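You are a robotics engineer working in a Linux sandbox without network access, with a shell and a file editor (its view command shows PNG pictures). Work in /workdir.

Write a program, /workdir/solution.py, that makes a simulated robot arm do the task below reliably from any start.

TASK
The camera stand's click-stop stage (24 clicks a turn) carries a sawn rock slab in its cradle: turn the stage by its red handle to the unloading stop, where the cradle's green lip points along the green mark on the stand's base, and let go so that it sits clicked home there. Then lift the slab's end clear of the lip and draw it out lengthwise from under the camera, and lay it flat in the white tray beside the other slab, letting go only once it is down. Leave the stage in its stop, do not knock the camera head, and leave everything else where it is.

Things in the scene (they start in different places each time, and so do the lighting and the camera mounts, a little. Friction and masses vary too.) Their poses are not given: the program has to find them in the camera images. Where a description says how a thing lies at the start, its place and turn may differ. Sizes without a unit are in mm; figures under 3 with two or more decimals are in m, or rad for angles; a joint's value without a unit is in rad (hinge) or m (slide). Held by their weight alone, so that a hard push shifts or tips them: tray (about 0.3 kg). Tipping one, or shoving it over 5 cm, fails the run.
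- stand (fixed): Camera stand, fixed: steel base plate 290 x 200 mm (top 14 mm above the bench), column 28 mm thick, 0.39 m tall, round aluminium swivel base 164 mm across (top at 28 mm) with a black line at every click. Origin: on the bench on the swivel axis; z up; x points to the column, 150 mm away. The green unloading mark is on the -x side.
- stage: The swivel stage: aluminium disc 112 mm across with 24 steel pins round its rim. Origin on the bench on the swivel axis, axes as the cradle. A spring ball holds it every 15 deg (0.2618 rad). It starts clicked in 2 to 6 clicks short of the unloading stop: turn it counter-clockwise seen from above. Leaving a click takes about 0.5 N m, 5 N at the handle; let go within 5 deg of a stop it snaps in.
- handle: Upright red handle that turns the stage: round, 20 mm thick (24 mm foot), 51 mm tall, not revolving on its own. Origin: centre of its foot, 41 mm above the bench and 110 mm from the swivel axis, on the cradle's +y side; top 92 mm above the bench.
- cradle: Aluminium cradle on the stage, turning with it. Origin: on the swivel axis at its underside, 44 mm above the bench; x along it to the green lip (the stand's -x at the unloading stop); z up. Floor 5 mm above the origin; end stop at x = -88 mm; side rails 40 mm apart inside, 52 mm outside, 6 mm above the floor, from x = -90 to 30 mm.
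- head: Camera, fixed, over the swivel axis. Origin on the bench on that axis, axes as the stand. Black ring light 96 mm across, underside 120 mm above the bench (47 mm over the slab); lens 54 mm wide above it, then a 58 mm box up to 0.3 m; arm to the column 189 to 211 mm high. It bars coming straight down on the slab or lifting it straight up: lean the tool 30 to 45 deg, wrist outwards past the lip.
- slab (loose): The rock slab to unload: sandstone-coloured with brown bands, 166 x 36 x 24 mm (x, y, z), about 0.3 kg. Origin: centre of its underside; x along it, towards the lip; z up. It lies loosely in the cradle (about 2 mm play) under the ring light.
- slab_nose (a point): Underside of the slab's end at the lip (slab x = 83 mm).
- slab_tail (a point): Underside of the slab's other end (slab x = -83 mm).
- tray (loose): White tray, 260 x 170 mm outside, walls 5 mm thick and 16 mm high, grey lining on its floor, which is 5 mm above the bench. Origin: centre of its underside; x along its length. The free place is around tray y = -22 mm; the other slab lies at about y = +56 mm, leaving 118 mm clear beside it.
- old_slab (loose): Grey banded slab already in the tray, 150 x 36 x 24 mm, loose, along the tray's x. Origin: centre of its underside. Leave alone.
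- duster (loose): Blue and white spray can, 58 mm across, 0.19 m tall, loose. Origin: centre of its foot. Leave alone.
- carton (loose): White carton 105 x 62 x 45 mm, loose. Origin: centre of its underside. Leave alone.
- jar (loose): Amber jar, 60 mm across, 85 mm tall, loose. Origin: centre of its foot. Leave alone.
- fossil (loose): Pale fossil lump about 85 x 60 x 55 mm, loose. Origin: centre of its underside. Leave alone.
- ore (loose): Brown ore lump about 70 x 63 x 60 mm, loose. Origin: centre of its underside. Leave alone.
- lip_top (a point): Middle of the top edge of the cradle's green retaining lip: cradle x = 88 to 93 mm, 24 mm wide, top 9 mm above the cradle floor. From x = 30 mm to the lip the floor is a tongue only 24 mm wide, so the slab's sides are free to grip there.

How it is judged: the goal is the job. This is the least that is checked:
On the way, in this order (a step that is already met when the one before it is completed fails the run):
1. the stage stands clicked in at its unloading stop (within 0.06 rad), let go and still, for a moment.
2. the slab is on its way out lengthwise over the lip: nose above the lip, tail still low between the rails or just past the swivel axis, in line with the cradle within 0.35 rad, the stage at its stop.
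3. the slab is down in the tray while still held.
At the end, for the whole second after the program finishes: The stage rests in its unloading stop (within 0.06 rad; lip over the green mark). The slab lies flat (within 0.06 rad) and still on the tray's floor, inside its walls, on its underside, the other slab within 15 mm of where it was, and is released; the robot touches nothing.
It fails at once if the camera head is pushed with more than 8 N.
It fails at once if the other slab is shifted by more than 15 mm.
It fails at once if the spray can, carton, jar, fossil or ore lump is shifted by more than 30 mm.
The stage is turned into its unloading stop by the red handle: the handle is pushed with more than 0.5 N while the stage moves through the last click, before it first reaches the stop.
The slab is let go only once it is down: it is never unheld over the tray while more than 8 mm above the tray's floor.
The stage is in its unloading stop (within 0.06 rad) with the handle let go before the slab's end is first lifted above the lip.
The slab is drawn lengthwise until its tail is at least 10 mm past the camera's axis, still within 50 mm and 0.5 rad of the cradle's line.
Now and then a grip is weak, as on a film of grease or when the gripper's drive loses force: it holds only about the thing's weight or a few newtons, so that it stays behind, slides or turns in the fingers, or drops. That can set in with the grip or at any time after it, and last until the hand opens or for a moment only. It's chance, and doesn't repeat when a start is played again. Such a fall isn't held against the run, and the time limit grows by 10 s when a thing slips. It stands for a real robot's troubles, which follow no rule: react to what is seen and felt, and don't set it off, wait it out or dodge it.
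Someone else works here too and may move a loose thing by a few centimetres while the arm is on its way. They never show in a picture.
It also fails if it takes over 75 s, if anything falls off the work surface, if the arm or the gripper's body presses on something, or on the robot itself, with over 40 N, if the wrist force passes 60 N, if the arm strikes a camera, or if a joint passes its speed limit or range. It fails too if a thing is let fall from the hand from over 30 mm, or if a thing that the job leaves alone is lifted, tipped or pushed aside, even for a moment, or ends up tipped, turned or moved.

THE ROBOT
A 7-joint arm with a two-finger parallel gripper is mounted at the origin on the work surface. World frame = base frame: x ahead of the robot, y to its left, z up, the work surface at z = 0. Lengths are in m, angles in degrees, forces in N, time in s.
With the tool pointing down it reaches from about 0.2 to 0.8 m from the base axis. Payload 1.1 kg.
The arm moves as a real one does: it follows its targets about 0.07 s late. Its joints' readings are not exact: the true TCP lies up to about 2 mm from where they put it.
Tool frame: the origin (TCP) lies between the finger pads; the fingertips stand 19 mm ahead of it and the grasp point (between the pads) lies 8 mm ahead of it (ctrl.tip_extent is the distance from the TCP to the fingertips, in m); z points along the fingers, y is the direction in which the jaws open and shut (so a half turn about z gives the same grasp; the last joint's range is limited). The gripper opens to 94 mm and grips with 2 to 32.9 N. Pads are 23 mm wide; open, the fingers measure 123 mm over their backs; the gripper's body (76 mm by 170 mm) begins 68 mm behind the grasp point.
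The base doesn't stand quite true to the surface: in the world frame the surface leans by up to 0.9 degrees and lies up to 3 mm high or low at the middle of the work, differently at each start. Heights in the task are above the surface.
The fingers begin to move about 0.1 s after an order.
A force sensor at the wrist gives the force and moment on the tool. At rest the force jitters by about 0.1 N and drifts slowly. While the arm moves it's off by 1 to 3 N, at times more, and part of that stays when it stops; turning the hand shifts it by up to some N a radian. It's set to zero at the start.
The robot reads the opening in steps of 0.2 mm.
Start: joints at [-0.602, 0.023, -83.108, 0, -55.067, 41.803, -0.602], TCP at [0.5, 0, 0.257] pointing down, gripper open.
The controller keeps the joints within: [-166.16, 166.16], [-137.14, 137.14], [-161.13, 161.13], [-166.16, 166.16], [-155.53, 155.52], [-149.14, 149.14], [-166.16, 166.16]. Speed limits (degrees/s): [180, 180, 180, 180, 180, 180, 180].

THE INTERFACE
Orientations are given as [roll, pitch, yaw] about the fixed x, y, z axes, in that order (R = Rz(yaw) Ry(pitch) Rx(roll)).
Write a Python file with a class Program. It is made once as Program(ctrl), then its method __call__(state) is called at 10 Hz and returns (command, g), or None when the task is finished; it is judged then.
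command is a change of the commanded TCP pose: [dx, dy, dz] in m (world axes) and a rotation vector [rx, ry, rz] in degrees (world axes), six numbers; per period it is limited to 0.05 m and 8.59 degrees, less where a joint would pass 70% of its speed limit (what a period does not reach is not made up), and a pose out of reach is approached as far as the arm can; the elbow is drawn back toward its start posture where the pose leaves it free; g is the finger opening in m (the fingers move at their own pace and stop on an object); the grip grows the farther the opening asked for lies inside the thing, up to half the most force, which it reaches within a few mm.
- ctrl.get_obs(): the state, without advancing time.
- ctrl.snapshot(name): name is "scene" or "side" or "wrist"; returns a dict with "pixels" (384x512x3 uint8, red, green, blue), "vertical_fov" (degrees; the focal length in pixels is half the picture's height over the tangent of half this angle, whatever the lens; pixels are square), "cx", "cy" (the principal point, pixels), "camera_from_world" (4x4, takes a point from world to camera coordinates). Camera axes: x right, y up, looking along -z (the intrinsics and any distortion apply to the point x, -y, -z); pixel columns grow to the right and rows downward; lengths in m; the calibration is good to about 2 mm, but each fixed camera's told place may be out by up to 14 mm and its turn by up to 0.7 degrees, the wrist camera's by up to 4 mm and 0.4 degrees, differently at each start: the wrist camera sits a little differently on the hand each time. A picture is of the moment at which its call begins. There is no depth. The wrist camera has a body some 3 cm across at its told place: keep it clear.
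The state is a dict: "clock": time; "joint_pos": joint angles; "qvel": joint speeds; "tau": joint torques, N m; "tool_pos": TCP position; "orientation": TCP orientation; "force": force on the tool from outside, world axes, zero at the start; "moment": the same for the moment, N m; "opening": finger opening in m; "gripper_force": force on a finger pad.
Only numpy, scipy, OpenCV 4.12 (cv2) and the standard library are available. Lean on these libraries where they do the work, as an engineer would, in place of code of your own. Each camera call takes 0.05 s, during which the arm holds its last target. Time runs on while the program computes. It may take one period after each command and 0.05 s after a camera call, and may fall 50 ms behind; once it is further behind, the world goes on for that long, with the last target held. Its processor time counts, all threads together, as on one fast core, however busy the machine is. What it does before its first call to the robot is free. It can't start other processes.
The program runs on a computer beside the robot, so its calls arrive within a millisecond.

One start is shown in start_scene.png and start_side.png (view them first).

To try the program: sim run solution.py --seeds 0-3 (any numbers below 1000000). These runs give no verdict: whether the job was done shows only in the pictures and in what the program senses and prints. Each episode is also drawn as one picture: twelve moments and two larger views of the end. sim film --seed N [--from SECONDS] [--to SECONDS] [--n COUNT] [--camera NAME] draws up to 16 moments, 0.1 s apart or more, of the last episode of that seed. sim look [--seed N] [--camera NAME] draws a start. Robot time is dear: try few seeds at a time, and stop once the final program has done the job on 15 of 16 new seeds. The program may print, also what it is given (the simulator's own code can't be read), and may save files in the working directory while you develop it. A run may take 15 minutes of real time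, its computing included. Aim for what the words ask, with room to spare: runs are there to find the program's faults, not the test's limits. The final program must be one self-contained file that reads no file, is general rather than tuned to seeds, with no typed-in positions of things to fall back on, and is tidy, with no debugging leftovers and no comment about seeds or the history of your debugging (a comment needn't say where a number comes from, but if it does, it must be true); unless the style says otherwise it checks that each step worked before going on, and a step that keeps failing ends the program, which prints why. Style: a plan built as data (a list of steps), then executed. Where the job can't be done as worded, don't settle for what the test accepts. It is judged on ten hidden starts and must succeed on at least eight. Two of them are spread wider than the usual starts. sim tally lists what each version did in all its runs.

View /workdir/start_scene.png

View /workdir/start_side.png

```bash
cd /workdir; ls -la; sim --help; sim run --help; sim look --help; sim film --help; nproc; python3 -c "import cv2,scipy,numpy;print(cv2.__version__,scipy.__version__,numpy.__version__)"; python3 -c "import matplotlib"
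```

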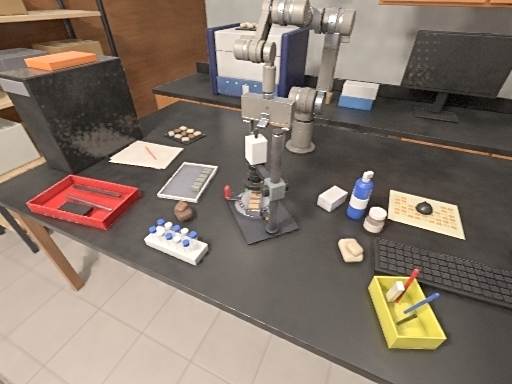

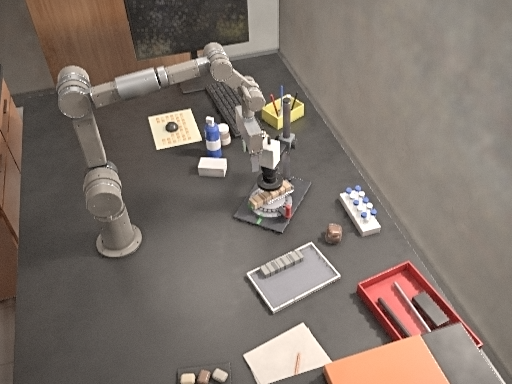

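```text
total 576
drwxr-xr-x  3 agent agent   4096 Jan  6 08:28 .
drwxr-xr-x 23 root  root    4096 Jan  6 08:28 ..
drwxr-xr-x  2 agent agent   4096 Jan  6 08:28 pics
-rw-r--r--  1 agent agent 288162 Jan  1  1970 start_scene.png
-rw-r--r--  1 agent agent 285697 Jan  1  1970 start_side.png
usage: sim [-h] {run,look,film,tally} ...

positional arguments:
  {run,look,film,tally}

options:
  -h, --help            show this help message and exit
usage: sim run [-h] [--seeds SEEDS] [--film] program

positional arguments:
  program

options:
  -h, --help     show this help message and exit
  --seeds SEEDS
  --film
usage: sim look [-h] [--seed SEED] [--camera CAMERA]

options:
  -h, --help       show this help message and exit
  --seed SEED
  --camera CAMERA
usage: sim film [-h] [--seed SEED] [--from START] [--to STOP] [--n N]
                [--camera CAMERA]

options:
  -h, --help       show this help message and exit
  --seed SEED
  --from START
  --to STOP
  --n N
  --camera CAMERA
4
4.12.0 1.16.1 2.3.5
Traceback (most recent call last):
  File "<string>", line 1, in <module>
    import matplotlib
ModuleNotFoundError: No module named 'matplotlib'
```

```bash
cd /workdir; for s in 0 1 2 3 4 5; do for c in scene side wrist; do sim look --seed $s --camera $c; done; done; ls -la pics; sim tally
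```

```text
picture: /workdir/pics/look_1.png
picture: /workdir/pics/look_2.png
picture: /workdir/pics/look_3.png
picture: /workdir/pics/look_4.png
picture: /workdir/pics/look_5.png
picture: /workdir/pics/look_6.png
picture: /workdir/pics/look_7.png
picture: /workdir/pics/look_8.png
picture: /workdir/pics/look_9.png
picture: /workdir/pics/look_10.png
picture: /workdir/pics/look_11.png
picture: /workdir/pics/look_12.png
picture: /workdir/pics/look_13.png
picture: /workdir/pics/look_14.png
picture: /workdir/pics/look_15.png
picture: /workdir/pics/look_16.png
picture: /workdir/pics/look_17.png
picture: /workdir/pics/look_18.png
total 4840
drwxr-xr-x 2 agent agent   4096 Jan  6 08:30 .
drwxr-xr-x 3 agent agent   4096 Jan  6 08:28 ..
-rw-r--r-- 1 agent agent 283844 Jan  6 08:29 look_1.png
-rw-r--r-- 1 agent agent 284059 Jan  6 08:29 look_10.png
-rw-r--r-- 1 agent agent 294365 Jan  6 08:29 look_11.png
-rw-r--r-- 1 agent agent 246485 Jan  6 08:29 look_12.png
-rw-r--r-- 1 agent agent 287711 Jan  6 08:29 look_13.png
-rw-r--r-- 1 agent agent 279247 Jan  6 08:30 look_14.png
-rw-r--r-- 1 agent agent 240020 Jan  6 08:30 look_15.png
-rw-r--r-- 1 agent agent 291699 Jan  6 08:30 look_16.png
-rw-r--r-- 1 agent agent 283446 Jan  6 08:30 look_17.png
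-rw-r--r-- 1 agent agent 249227 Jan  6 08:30 look_18.png
-rw-r--r-- 1 agent agent 283532 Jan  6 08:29 look_2.png
-rw-r--r-- 1 agent agent 246921 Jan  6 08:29 look_3.png
-rw-r--r-- 1 agent agent 293083 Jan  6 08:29 look_4.png
-rw-r--r-- 1 agent agent 276608 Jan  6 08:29 look_5.png
-rw-r--r-- 1 agent agent 238363 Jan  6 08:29 look_6.png
-rw-r--r-- 1 agent agent 284326 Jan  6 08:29 look_7.png
-rw-r--r-- 1 agent agent 293179 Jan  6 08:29 look_8.png
-rw-r--r-- 1 agent agent 248980 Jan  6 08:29 look_9.png
no runs yet
```

```bash
cd /workdir; cat > mont.py <<'E'
import cv2,sys,numpy as np
out=sys.argv[1]; n=int(sys.argv[2]); ims=[cv2.imread(f) for f in sys.argv[3:]]
while len(ims)%n: ims.append(ims[0]*0)
cv2.imwrite(out,np.vstack([np.hstack(ims[i:i+n]) for i in range(0,len(ims),n)]))
E
python3 mont.py m1.png 3 pics/look_{1..9}.png; python3 mont.py m2.png 3 pics/look_{10..18}.png
```

View /workdir/m1.png

View /workdir/m2.png

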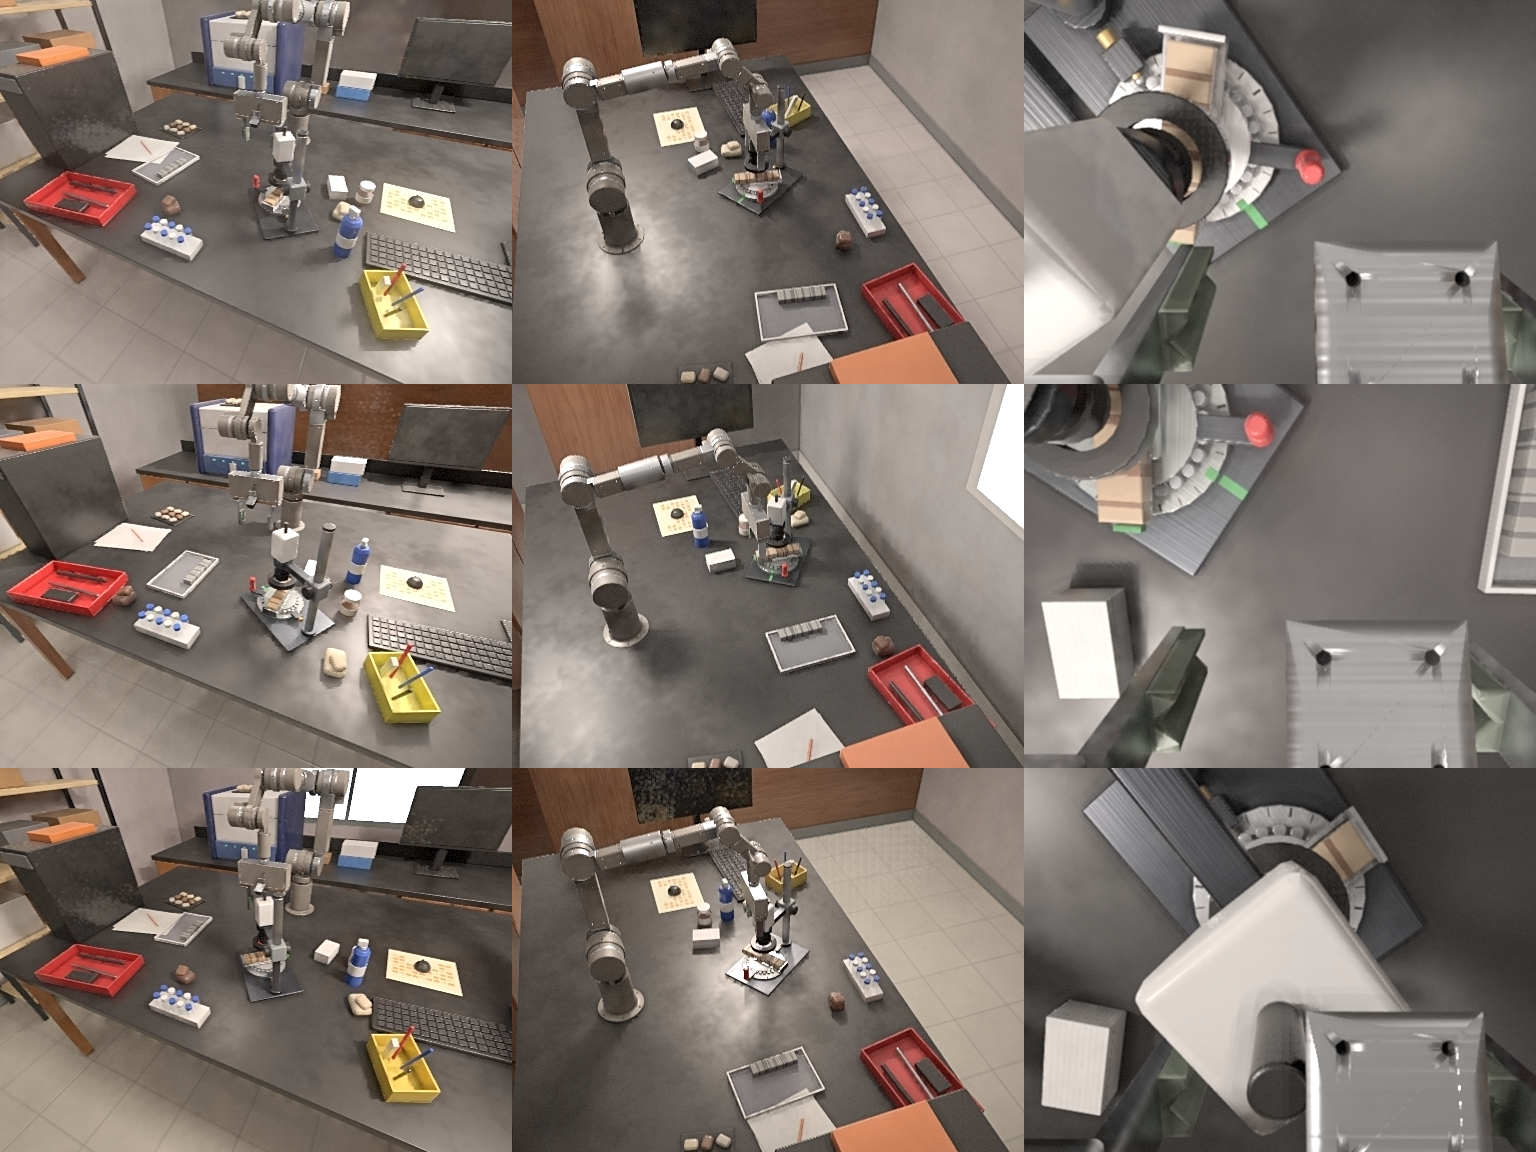

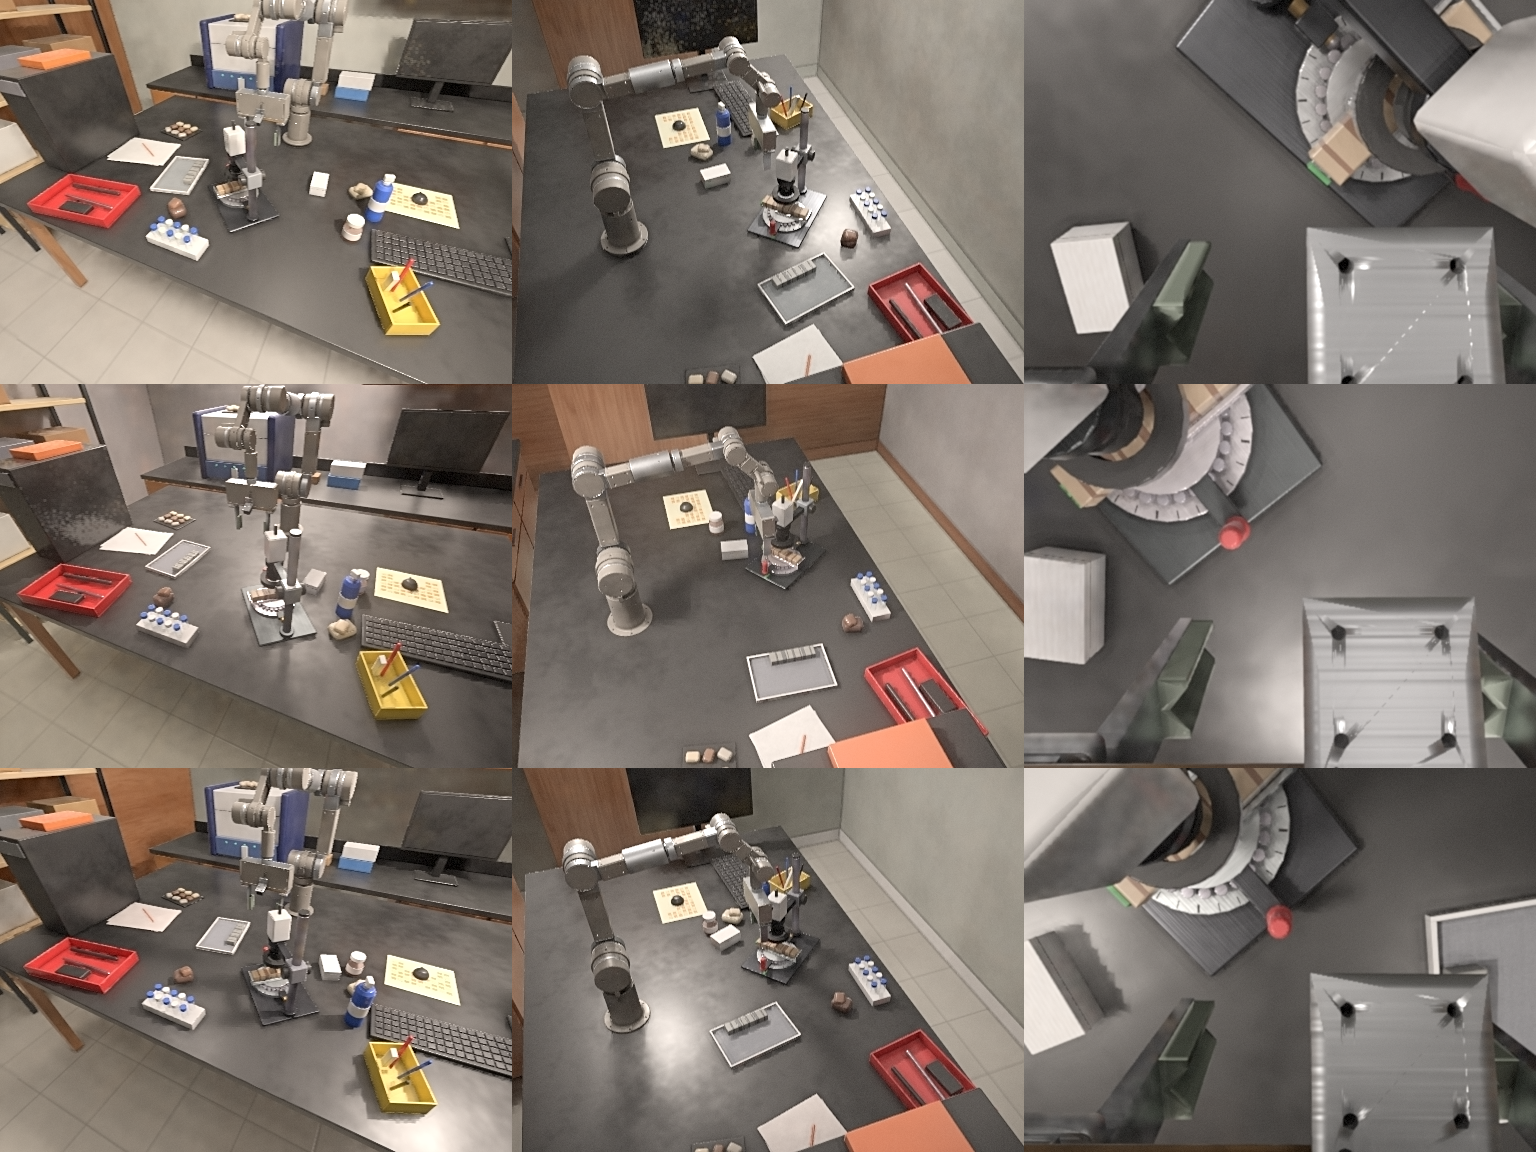

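```bash
cd /workdir; mkdir -p d; cat > probe.py <<'E'
import numpy as np, pickle, time
np.set_printoptions(precision=4,suppress=True,linewidth=150)
class Program:
    def __init__(s,ctrl):
        s.c=ctrl
        print([a for a in dir(ctrl) if not a.startswith('_')], ctrl.tip_extent)
    def __call__(s,st):
        print(st)
        D={'st':st}
        for n in ('scene','side','wrist'):
            d=s.c.snapshot(n); D[n]=d
            print(n,{k:v for k,v in d.items() if k not in('pixels','camera_from_world')}); print(np.linalg.inv(d['camera_from_world']))
        pickle.dump(D,open('d/p_%d.pkl'%(time.time()*1000),'wb'))
        return None
E
sim run probe.py --seeds 0-1; ls d
```

```text
seed 0: ran (1.45 s)
  peaks (forces smoothed over 0.04 s; joint_speed as a share of its limit): {'wrist_N': 0.01, 'joint_speed': 0.0}
  printed:
    ['PlanningError', 'get_obs', 'snapshot', 'tip_extent'] 0.019
    {'clock': 0.0, 'joint_pos': array([ -0.6019,   0.0557, -83.1647,   0.0057, -55.0797,  41.8014,  -0.6003]), 'qvel': array([-0.1361, -0.0627, -0.1176, -0.0046,  0.0497,  0.1849,  0.0207]), 'tau': array([ -0.1414, -20.3385,  20.5638,  -0.4584,   1.3539,  -0.004 ,   0.008 ]), 'tool_pos': array([0.4996, 0.    , 0.2567]), 'orientation': array([179.9933,  -0.1014, 179.999 ]), 'force': array([0., 0., 0.]), 'moment': array([-0.0025, -0.0016, -0.0038]), 'gripper_force': 0.0, 'opening': 0.09405}
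    scene {'vertical_fov': 73.82745375065898, 'cx': 257.90756459650385, 'cy': 194.45004122441097}
    [[-0.4042 -0.5898  0.6992  1.2451]
     [ 0.9144 -0.2784  0.2938  0.3165]
     [ 0.0214  0.7581  0.6518  0.7074]
     [ 0.      0.      0.      1.    ]]
    side {'vertical_fov': 40.96966013078953, 'cx': 264.4581161052328, 'cy': 188.1840800991118}
    [[ 0.9527  0.2059 -0.2234  0.1405]
     [-0.3038  0.6375 -0.7081 -1.3308]
     [-0.0034  0.7425  0.6699  1.3391]
     [ 0.      0.      0.      1.    ]]
    wrist {'vertical_fov': 53.705300572855315, 'cx': 256.4186809345725, 'cy': 193.37486818023137}
    [[ 0.0015  0.9608  0.2773  0.5751]
     [-1.      0.0017 -0.0004  0.0171]
     [-0.0009 -0.2773  0.9608  0.391 ]
     [ 0.      0.      0.      1.    ]]
seed 1: ran (1.45 s)
  peaks (forces smoothed over 0.04 s; joint_speed as a share of its limit): {'wrist_N': 0.02, 'joint_speed': 0.0}
  printed:
    ['PlanningError', 'get_obs', 'snapshot', 'tip_extent'] 0.019
    {'clock': 0.0, 'joint_pos': array([ -0.6014,   0.056 , -83.1657,   0.0045, -55.0795,  41.8041,  -0.602 ]), 'qvel': array([-0.1132, -0.0067,  0.1418,  0.1128,  0.0726,  0.1056,  0.0567]), 'tau': array([ -0.025 , -20.0044,  20.5689,  -0.4174,   1.3961,  -0.0192,   0.0078]), 'tool_pos': array([0.4996, 0.    , 0.2567]), 'orientation': array([ 179.9944,   -0.1052, -179.9989]), 'force': array([0., 0., 0.]), 'moment': array([ 0.0038, -0.0086,  0.0025]), 'gripper_force': 0.0, 'opening': 0.09405}
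    scene {'vertical_fov': 73.82745375065898, 'cx': 257.90756459650385, 'cy': 194.45004122441097}
    [[-0.372  -0.5803  0.7245  1.2592]
     [ 0.9281 -0.2442  0.281   0.3038]
     [ 0.0139  0.777   0.6294  0.6475]
     [ 0.      0.      0.      1.    ]]
    side {'vertical_fov': 40.96966013078953, 'cx': 264.4581161052328, 'cy': 188.1840800991118}
    [[ 0.9429  0.2516 -0.2181  0.157 ]
     [-0.3312  0.6406 -0.6928 -1.305 ]
     [-0.0346  0.7255  0.6874  1.3691]
     [ 0.      0.      0.      1.    ]]
    wrist {'vertical_fov': 53.705300572855315, 'cx': 256.4186809345725, 'cy': 193.37486818023137}
    [[ 0.0015  0.9608  0.2773  0.5751]
     [-1.      0.0017 -0.0004  0.017 ]
     [-0.0009 -0.2773  0.9608  0.391 ]
     [ 0.      0.      0.      1.    ]]
2 run
p_1799224231697.pkl
p_1799224231714.pkl
```

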